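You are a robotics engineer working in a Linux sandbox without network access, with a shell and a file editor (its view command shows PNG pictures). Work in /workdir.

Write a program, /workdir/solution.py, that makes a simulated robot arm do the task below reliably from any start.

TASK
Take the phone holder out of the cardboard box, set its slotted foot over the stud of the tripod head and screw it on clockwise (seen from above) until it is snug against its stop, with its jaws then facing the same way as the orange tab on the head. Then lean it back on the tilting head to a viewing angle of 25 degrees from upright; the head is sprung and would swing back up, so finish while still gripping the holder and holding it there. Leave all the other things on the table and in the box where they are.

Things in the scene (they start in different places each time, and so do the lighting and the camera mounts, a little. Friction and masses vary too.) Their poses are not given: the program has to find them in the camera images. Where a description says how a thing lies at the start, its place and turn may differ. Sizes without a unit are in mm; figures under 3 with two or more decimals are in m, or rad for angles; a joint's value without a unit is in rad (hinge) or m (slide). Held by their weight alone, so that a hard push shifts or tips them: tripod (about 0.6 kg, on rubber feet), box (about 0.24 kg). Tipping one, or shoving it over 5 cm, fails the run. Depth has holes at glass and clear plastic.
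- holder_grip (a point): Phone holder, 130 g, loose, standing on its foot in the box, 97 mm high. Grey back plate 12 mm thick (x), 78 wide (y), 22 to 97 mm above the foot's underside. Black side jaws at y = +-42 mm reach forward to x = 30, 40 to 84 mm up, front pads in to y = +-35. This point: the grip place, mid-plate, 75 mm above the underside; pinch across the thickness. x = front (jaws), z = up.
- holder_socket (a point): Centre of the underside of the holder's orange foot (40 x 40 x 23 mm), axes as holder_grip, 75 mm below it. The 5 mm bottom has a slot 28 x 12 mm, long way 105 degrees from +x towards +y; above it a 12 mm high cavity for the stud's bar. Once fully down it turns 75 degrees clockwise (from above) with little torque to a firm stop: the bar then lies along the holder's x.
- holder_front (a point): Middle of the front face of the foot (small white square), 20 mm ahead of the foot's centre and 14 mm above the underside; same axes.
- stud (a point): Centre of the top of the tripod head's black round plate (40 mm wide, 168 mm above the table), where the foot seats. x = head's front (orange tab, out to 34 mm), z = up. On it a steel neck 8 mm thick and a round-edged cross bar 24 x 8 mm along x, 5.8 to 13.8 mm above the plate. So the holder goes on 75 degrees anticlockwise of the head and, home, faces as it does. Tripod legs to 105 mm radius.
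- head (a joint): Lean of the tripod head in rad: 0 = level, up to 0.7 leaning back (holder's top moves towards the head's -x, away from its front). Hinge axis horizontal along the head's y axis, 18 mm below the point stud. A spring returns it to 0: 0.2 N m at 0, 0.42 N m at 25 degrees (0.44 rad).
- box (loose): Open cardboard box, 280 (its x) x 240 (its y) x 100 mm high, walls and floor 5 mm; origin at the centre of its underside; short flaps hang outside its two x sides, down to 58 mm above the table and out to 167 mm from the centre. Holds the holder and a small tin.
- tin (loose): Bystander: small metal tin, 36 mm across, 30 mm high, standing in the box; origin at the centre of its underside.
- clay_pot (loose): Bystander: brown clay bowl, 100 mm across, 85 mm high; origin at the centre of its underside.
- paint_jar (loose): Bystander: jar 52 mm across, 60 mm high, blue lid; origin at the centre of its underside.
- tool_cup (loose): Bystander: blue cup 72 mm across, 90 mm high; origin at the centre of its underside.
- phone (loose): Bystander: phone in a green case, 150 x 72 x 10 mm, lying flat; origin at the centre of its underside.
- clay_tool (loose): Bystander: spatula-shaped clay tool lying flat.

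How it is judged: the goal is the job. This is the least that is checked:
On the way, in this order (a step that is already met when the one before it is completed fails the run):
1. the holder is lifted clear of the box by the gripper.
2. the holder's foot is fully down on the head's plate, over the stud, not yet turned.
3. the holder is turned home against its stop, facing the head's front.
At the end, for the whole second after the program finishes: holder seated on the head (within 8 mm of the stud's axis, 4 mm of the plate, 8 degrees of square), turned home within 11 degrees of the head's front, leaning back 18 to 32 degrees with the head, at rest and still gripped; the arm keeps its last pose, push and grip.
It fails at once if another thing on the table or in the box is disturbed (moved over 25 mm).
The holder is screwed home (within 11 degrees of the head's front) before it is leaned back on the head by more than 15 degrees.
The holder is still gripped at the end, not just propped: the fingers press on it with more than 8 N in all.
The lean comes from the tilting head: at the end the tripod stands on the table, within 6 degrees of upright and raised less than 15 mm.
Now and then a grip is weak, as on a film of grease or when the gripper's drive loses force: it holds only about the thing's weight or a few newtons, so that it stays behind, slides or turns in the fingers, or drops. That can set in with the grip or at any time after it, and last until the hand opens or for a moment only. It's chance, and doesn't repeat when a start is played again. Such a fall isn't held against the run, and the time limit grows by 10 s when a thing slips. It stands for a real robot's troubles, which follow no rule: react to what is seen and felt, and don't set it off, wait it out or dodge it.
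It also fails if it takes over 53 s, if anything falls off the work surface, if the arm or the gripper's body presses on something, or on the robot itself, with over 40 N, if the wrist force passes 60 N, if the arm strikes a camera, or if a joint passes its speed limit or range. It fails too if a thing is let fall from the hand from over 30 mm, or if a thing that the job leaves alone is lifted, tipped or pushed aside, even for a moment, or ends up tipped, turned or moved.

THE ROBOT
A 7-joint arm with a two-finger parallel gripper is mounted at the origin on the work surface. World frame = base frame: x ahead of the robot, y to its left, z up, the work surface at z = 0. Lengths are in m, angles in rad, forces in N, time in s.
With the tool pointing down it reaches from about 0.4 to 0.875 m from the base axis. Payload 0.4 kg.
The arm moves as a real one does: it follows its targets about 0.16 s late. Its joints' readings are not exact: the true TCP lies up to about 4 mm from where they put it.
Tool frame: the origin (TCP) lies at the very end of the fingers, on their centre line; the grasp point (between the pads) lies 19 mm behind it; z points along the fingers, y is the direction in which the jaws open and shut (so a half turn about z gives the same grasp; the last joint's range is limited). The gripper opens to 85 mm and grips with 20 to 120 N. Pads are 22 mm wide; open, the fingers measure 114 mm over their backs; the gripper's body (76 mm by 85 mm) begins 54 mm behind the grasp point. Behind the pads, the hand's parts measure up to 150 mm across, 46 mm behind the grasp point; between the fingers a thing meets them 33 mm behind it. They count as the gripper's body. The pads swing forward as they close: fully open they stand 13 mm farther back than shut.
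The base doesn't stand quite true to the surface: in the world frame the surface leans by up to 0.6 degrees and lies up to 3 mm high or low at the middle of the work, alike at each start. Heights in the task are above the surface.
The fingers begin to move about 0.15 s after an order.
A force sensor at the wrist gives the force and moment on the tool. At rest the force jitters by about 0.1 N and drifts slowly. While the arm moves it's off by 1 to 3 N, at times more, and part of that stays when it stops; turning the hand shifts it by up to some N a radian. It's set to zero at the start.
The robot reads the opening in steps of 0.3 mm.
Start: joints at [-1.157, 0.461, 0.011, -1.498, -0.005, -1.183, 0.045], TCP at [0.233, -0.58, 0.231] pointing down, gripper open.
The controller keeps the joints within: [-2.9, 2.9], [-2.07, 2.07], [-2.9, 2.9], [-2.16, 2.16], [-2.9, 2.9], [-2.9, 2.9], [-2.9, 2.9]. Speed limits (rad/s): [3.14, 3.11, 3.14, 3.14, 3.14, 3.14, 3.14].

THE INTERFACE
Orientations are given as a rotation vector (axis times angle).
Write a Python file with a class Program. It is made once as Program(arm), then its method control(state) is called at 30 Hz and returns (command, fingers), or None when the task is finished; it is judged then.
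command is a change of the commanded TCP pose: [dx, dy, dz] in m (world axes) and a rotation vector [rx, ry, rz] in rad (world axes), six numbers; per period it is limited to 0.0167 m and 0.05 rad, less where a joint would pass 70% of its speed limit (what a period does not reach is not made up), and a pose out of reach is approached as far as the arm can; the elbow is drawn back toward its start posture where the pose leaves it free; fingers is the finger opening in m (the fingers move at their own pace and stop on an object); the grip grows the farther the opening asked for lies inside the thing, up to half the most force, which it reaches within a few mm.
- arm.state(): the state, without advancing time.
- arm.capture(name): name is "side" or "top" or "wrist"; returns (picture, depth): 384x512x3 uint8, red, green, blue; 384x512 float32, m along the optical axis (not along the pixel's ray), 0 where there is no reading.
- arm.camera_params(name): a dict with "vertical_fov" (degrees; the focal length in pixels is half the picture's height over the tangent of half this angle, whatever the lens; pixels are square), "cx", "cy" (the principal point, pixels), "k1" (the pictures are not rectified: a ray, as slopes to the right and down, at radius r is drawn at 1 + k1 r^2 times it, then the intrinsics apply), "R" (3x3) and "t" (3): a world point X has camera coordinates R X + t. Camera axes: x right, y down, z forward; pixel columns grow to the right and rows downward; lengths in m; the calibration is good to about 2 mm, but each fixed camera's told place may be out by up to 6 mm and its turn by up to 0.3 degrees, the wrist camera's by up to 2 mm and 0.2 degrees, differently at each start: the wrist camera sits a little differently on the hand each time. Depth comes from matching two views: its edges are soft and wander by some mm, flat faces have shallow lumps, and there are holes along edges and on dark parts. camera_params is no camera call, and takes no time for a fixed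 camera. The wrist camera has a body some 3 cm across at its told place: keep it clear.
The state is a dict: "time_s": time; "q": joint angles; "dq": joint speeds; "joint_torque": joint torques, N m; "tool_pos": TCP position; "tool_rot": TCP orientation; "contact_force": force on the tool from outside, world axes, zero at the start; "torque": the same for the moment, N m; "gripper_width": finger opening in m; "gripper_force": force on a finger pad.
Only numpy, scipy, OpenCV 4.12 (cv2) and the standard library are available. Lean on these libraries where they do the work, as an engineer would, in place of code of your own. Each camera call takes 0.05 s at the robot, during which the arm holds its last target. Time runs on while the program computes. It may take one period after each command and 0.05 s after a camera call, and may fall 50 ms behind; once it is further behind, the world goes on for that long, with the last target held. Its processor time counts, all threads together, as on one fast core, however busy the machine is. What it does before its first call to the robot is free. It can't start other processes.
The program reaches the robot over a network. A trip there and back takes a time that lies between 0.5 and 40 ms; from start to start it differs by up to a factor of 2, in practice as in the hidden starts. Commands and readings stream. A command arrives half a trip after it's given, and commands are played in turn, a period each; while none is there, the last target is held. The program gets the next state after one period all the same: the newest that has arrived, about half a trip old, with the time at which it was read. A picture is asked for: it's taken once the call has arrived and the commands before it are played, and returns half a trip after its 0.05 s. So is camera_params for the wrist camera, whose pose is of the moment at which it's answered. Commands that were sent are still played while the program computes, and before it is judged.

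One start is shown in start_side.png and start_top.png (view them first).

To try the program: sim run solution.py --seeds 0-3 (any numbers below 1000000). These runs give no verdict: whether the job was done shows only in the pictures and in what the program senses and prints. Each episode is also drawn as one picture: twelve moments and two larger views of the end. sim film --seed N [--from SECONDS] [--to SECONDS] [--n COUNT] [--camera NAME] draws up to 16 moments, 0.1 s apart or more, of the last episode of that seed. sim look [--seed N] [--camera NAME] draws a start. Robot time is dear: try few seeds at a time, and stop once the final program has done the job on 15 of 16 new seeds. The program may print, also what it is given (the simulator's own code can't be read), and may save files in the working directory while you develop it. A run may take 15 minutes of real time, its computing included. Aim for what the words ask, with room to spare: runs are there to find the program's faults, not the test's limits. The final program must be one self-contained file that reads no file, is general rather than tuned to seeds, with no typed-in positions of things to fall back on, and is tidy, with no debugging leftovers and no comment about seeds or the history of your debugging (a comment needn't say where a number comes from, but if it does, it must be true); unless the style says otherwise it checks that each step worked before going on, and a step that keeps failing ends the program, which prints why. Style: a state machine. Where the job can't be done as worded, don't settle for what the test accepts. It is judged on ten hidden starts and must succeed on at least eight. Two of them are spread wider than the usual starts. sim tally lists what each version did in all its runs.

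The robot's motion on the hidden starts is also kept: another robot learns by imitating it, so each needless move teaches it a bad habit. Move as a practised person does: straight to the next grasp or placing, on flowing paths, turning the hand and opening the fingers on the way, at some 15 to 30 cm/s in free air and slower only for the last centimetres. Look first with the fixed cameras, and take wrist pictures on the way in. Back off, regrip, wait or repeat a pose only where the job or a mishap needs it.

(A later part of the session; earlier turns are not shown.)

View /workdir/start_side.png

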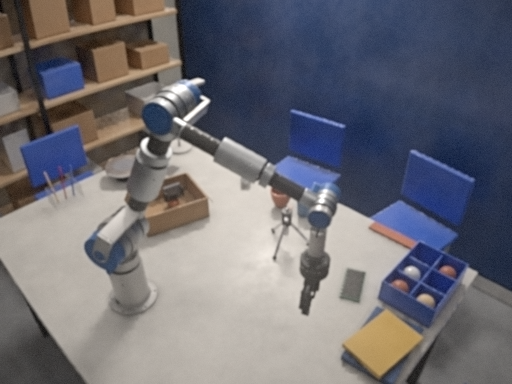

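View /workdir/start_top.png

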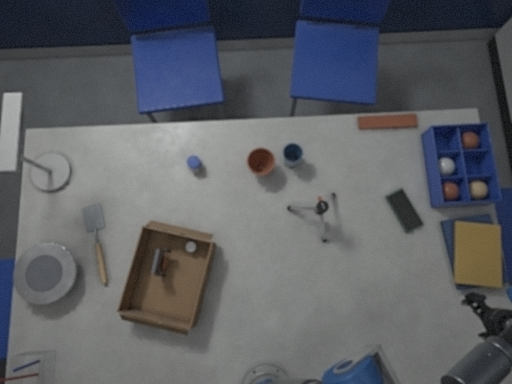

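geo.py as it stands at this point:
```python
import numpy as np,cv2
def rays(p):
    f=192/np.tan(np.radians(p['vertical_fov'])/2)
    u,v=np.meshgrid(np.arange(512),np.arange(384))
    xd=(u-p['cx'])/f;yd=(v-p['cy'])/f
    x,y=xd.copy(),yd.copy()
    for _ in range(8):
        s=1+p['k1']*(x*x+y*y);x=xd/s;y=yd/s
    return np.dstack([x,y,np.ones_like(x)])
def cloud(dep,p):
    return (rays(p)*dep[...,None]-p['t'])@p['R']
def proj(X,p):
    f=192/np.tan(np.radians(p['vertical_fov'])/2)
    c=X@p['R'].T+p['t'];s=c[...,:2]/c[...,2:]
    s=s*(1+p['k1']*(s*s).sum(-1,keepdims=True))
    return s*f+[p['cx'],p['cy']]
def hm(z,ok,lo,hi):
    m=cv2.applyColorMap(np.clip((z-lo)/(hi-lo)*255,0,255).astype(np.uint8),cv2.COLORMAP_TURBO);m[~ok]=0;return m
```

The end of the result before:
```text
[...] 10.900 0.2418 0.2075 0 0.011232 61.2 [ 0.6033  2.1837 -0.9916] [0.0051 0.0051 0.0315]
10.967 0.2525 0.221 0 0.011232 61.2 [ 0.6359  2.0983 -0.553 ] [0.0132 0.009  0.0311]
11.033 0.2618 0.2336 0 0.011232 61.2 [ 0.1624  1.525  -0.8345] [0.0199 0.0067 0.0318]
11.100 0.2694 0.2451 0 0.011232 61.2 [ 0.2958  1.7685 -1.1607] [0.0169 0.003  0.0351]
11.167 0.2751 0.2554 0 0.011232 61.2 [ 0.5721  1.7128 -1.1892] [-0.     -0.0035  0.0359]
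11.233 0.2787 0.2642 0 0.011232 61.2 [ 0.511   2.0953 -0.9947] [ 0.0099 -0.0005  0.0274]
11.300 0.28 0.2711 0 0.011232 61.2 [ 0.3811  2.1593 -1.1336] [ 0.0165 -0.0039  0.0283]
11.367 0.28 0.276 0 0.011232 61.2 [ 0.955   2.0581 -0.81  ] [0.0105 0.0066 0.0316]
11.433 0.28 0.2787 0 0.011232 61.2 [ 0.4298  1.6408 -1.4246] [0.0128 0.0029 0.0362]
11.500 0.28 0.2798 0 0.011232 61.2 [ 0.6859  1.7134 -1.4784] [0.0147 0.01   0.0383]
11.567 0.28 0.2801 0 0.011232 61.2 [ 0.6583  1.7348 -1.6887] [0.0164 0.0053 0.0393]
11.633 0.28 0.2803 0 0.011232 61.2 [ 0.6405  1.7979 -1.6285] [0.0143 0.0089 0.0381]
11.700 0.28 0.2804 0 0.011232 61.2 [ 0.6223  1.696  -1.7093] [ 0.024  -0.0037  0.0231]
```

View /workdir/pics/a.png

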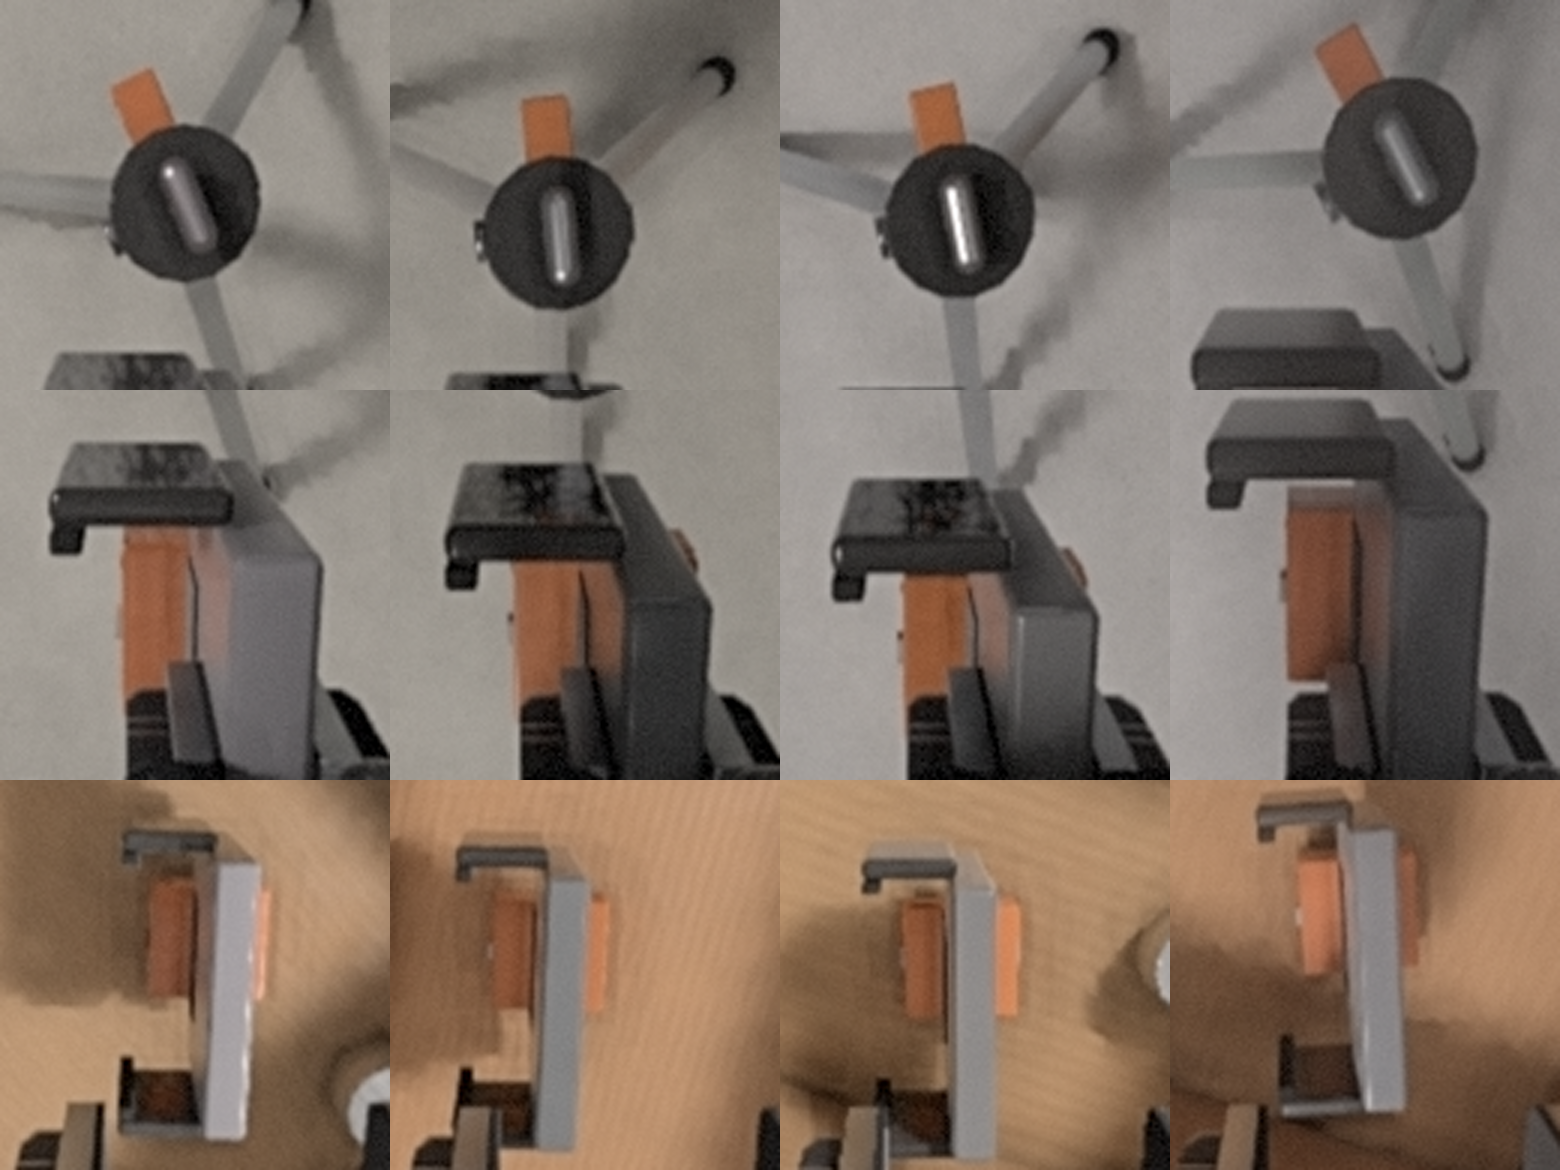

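```bash
cd /workdir; cat > fit.py <<'E'
import numpy as np,cv2
from geo import *
from scipy.spatial.transform import Rotation as Ro
B=np.array([[-6,6,-39,39,22,97],[-20,20,-20,20,0,23],[-3,30,39,45,40,84],[-3,30,-45,-39,40,84],[25,30,35,39,40,84],[25,30,-39,-35,40,84]])*1e-3
C=(B[:,1::2]+B[:,::2])/2;H=(B[:,1::2]-B[:,::2])/2
def sdf(q):
    r=q[:,None]-C;d=abs(r)-H;o=np.maximum(d,0);dist=np.linalg.norm(o,axis=2)+np.minimum(d.max(2),0)
    k=dist.argmin(1);i=np.arange(len(q));d=d[i,k];o=o[i,k];dist=dist[i,k]
    n=np.where(dist[:,None]>0,o/np.maximum(dist,1e-9)[:,None],np.eye(3)[d.argmax(1)])*np.sign(r[i,k])
    return dist,n
def icp(X,R,t,free,sc=(.008,.006,.004,.003,.002,.002,.0015,.0015,.0015,.0015,.0015)):
    for s in sc:
        q=(X-t)@R;d,n=sdf(q);w=1/(1+(d/s)**2)**2*(abs(d)<3*s)
        J=np.c_[n,np.cross(q-[0,0,.075],n)][:,free];x=np.zeros(6)
        x[free]=np.linalg.solve(J.T@(J*w[:,None])+1e-6*np.eye(len(free)),J.T@(w*d))
        dR=Ro.from_rotvec(x[3:]).as_matrix();t=t+R@(x[:3]+[0,0,.075]-dR@[0,0,.075]);R=R@dR
    return R,t,(abs(d)<.0015).sum(),np.sqrt((w*d*d).sum()/w.sum())
def smooth(dep):
    k=np.ones((5,5),np.uint8);return (dep>0)&(cv2.dilate(dep,k)-cv2.erode(np.where(dep>0,dep,9).astype(np.float32),k)<.012)
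def draw(im,R,t,p,S=5,org=(205,125),sz=140):
    o=cv2.resize(im[org[1]:org[1]+sz,org[0]:org[0]+sz,::-1],None,fx=S,fy=S,interpolation=cv2.INTER_CUBIC)
    for c,h in zip(C,H):
        s=np.array([[i,j,k] for i in(-1,1) for j in(-1,1) for k in(-1,1)]);U=(proj((c+s*h)@R.T+t,p)-org+.5)*S-.5
        for a in range(8):
            for b in range(a):
                if abs(s[a]-s[b]).sum()==2: cv2.line(o,tuple((U[a]*16).astype(int)),tuple((U[b]*16).astype(int)),(0,255,0),1,cv2.LINE_AA,4)
    return o
if __name__=='__main__':
  import pickle,glob
  np.set_printoptions(precision=2,suppress=True,linewidth=200);out=[]
  for f in sorted(glob.glob('data/p1_*')):
    log,pics,sv=pickle.load(open(f,'rb'));print(f,sv[3],sv[0]@[*sv[3][:2],1]*1e3)
    for n,(im,dep),p,a,b in pics:
        P=cloud(dep,p);Rt=Ro.from_rotvec(b['tool_rot']).as_matrix();pt=b['tool_pos']
        if n[0]=='h': R=Ro.from_rotvec([0,0,sv[3][2]]).as_matrix();t=np.r_[sv[3][:2],.005]
        else: R=Rt@np.array([[0,-1,0],[-1,0,0],[0,0,-1.]]);t=pt+Rt@[0,0,.056]
        X=P[smooth(dep)];q=(X-t)@R;m=(abs(q[:,0]-.005)<.04)&(abs(q[:,1])<.06)&(q[:,2]>.012)&(q[:,2]<.105)
        T=(X-pt)@Rt;m&=~((abs(T[:,0])<.021)&(T[:,2]<.003)&(abs(T[:,1])>b['gripper_width']/2-.002))
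        if n[0]!='h':m&=T[:,0]>.015-(T[:,2]>.01)
        X=X[m];X=X[::max(1,len(X)//1000)]
        R,t,k,e=icp(X,R,t,[0,1,2,3,4,5])
        print(n,len(X),k,'%.2f'%(e*1e3),'world',t*1e3,Ro.from_matrix(R).as_euler('xyz',degrees=True),'tool',Rt.T@(t-pt)*1e3,Ro.from_matrix(np.array([[0,-1,0],[-1,0,0],[0,0,-1.]])@Rt.T@R).as_rotvec(degrees=True))
        if n in('h12','t70'):out.append(draw(im,R,t,p,org=(215,140)))
  cv2.imwrite('pics/a.png',np.vstack([np.hstack(out[0:2]),np.hstack(out[6:8])]))
E
python3 fit.py; python3 - <<'E'
import pickle,numpy as np
log,pics,sv=pickle.load(open('/workdir/data/p1_5190.pkl','rb'))
print([(round(s['time_s'],2),round(s['gripper_force'],1),round(s['gripper_width']*1e3,1)) for s,x,f in log if 8.8<s['time_s']<11])
E
```

View /workdir/pics/a.png

```text
data/p1_5050.pkl [0.39 0.29 4.26] 2.4723695803385475
h25 678 649 0.56 world [395.65 297.32   3.42] [   0.75    0.7  -118.92] tool [ -0.94   7.34 247.54] [ 0.68  0.69 -2.98]
h18 1553 1504 0.53 world [394.54 298.92   3.39] [   0.56    0.64 -115.95] tool [ -0.11   8.65 177.32] [0.56 0.67 0.05]
h12 1072 1026 0.51 world [394.33 298.73   3.48] [   0.5     0.2  -117.15] tool [ -0.07   8.47 122.18] [ 0.51  0.23 -1.15]
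h06 1074 929 0.61 world [387.21 285.79   4.88] [   0.62  -10.27 -117.35] tool [ 0.8  -6.62 58.1 ] [  0.49 -10.27  -1.29]
grip 1258 1247 0.44 world [390.35 292.64   3.96] [   0.14   -0.54 -115.9 ] tool [ 1.15  0.58 58.75] [ 0.14 -0.54  0.1 ]
up 1217 1205 0.45 world [390.58 292.51 221.68] [   0.4    -0.5  -116.01] tool [ 0.75  0.72 58.65] [ 0.44 -0.46 -0.  ]
t70 1239 1227 0.45 world [ 442.42 -114.09  201.96] [ 0.28 -0.8  69.55] tool [ 0.87  0.31 58.72] [ 0.3  -0.86  0.32]
t45 1240 1233 0.43 world [ 464.77 -123.21  190.62] [ 0.45 -0.51 69.22] tool [ 0.81  0.6  58.69] [ 0.32 -0.57 -0.03]
t0 1234 1219 0.44 world [ 505.97 -139.43  190.54] [ 0.53 -0.58 69.87] tool [ 0.81  0.8  58.68] [ 0.38 -0.59  0.62]
data/p1_5190.pkl [ 0.46 -0.19  4.89] 2.2011835615757356
h25 695 669 0.53 world [ 460.06 -197.38    3.45] [  0.61  -0.25 -81.87] tool [ -0.45  -4.71 247.67] [ 0.55 -0.25 -1.89]
h18 1338 1270 0.53 world [ 459.15 -197.49    3.58] [  0.49  -0.24 -83.13] tool [  0.35  -4.27 177.43] [ 0.47 -0.23 -3.14]
h12 1237 1151 0.55 world [ 459.21 -198.66    3.49] [  0.69  -0.98 -82.11] tool [  0.74  -5.94 122.41] [ 0.65 -0.99 -2.16]
h06 1064 942 0.52 world [ 458.69 -199.27    3.34] [  0.47  -1.07 -83.78] tool [ 0.84 -5.8  59.62] [ 0.41 -1.08 -3.74]
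grip 1183 981 0.61 world [ 456.9  -196.84    3.35] [ -0.73  -2.82 -83.26] tool [ 1.84 -3.75 59.15] [-0.78 -2.82 -3.28]
up 1174 1008 0.64 world [ 460.04 -199.07  219.43] [ -1.68  -0.87 -94.01] tool [-0.5  -6.72 60.78] [ -1.71  -0.68 -14.07]
t70 1139 963 0.61 world [457.73 183.76 200.06] [-1.69 -0.49 51.24] tool [-0.8  -5.78 60.81] [ -1.67  -0.33 -13.49]
t45 1175 1008 0.62 world [480.71 173.95 190.15] [-1.77 -0.9  50.93] tool [-0.46 -6.28 60.81] [ -1.85  -0.66 -13.79]
t0 1145 977 0.62 world [521.4  151.34 190.44] [-1.79 -0.19 50.65] tool [-0.57 -5.02 60.77] [ -1.77   0.06 -13.8 ]
data/p1_5431.pkl [ 0.52 -0.13  3.63] 3.6410193546514216
h25 697 642 0.57 world [ 521.07 -132.89    3.38] [   0.34    0.7  -156.66] tool [ -3.97   0.81 247.42] [ 0.33  0.71 -4.67]
h18 1507 1442 0.55 world [ 519.78 -129.3     3.02] [   0.3     0.29 -151.87] tool [ -1.58   3.02 176.89] [0.35 0.44 0.11]
h12 1430 1323 0.54 world [ 518.48 -129.28    2.98] [   0.35   -0.07 -151.14] tool [ -0.79   1.12 122.32] [0.41 0.02 0.85]
h06 1144 1000 0.52 world [ 517.91 -129.36    2.93] [   0.16    0.05 -152.01] tool [-0.31  0.22 59.63] [ 0.2   0.11 -0.01]
grip 1126 911 0.59 world [ 514.05 -129.63    3.15] [  -1.1    -4.32 -149.28] tool [ 1.94 -4.16 59.6 ] [-1.   -4.36  2.69]
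up 1130 905 0.57 world [ 516.51 -129.07  220.98] [  -0.51   -2.14 -150.75] tool [ 1.02 -1.62 59.5 ] [-0.45 -2.13  1.25]
t70 1092 869 0.57 world [484.62 230.44 201.91] [-0.71 -3.59 61.55] tool [ 0.97 -4.13 59.46] [-0.62 -3.59  0.17]
t45 1103 887 0.58 world [506.09 218.91 190.97] [-0.41 -2.04 63.7 ] tool [ 1.05 -3.4  59.41] [-0.44 -2.03  2.31]
t0 1096 872 0.60 world [546.67 197.58 190.6 ] [-1.02 -4.03 63.5 ] tool [ 1.75 -4.33 59.6 ] [-0.98 -4.08  2.02]
data/p1_5485.pkl [0.51 0.27 1.68] 1.695401152284567
h25 736 707 0.54 world [522.82 271.41   3.75] [-0.57  0.02 99.67] tool [  8.61   0.53 247.23] [-0.53 -0.04  3.68]
h18 1662 1613 0.52 world [522.47 270.46   3.48] [ -0.78  -0.25 100.36] tool [ 10.65   0.99 176.2 ] [-0.93 -0.36  4.34]
h12 1083 1057 0.50 world [522.03 269.88   3.7 ] [-0.72 -0.26 98.94] tool [  9.45   1.9  121.45] [-0.82 -0.33  2.93]
h06 1104 1089 0.46 world [522.39 268.41   3.89] [-0.76 -0.59 99.52] tool [ 9.08  3.65 58.62] [-0.81 -0.64  3.51]
grip 1093 1085 0.45 world [523.57 272.83   4.94] [-0.92 -0.3  96.34] tool [ 9.7  -0.15 57.81] [-0.91 -0.29  0.34]
up 1069 1063 0.45 world [523.39 272.71 222.81] [-0.89 -0.26 96.16] tool [ 9.72 -0.13 57.77] [-0.91 -0.27  0.16]
t70 1071 1055 0.46 world [ 491.03 -187.3   202.02] [-0.98 -0.36 79.26] tool [ 9.99 -0.01 57.83] [-1.03 -0.35  0.66]
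t45 1061 1051 0.45 world [ 514.31 -191.77  192.23] [-0.75 -0.44 78.55] tool [ 9.55 -0.54 57.79] [-0.82 -0.45 -0.  ]
t0 1063 1052 0.45 world [ 558.35 -200.97  191.93] [-0.98 -0.24 78.49] tool [ 9.83 -0.23 57.86] [-1.07 -0.23 -0.07]
[(8.82, 0.0, 43.5), (8.86, 0.0, 39.2), (8.89, 0.0, 34.3), (8.93, 0.0, 29.1), (8.96, 0.3, 24.2), (8.99, 0.3, 19.3), (9.03, 3.8, 14.1), (9.06, 61.6, 11.2), (9.09, 61.6, 11.2), (9.12, 61.6, 11.2), (9.16, 61.9, 11.2), (9.19, 62.0, 11.2), (9.22, 62.0, 11.2), (9.26, 62.0, 11.2), (9.29, 30.1, 11.5), (9.32, 21.7, 11.8), (9.36, 19.8, 11.8), (9.39, 19.4, 11.8), (9.43, 19.2, 11.8), (9.46, 19.2, 11.8), (9.49, 19.2, 11.8), (9.53, 19.2, 11.8), (9.56, 19.2, 11.8), (9.59, 19.2, 11.8), (9.62, 19.2, 11.8), (9.66, 19.2, 11.8), (9.69, 19.2, 11.8), (9.72, 19.2, 11.8), (9.76, 19.2, 11.8), (9.79, 19.2, 11.8), (9.82, 19.2, 11.8), (9.86, 19.2, 11.8), (9.94, 19.2, 11.8), (9.97, 19.2, 11.8), (10.01, 19.2, 11.8), (10.04, 19.2, 11.8), (10.07, 19.2, 11.8), (10.11, 19.2, 11.8), (10.14, 19.2, 11.8), (10.18, 19.2, 11.8), (10.21, 19.2, 11.8), (10.24, 19.1, 11.8), (10.28, 63.3, 11.2), (10.31, 63.3, 11.2), (10.34, 63.3, 11.2), (10.38, 63.3, 11.2), (10.41, 63.3, 11.2), (10.44, 63.3, 11.2), (10.47, 63.3, 11.2), (10.51, 63.3, 11.2), (10.54, 63.3, 11.2), (10.57, 63.3, 11.2), (10.61, 63.3, 11.2), (10.64, 63.3, 11.2), (10.68, 63.3, 11.2), (10.71, 63.3, 11.2), (10.74, 63.3, 11.2), (10.78, 63.3, 11.2), (10.81, 63.3, 11.2), (10.84, 63.3, 11.2), (10.88, 63.3, 11.2), (10.91, 63.3, 11.2), (10.94, 63.3, 11.2), (10.97, 63.3, 11.2)]
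```

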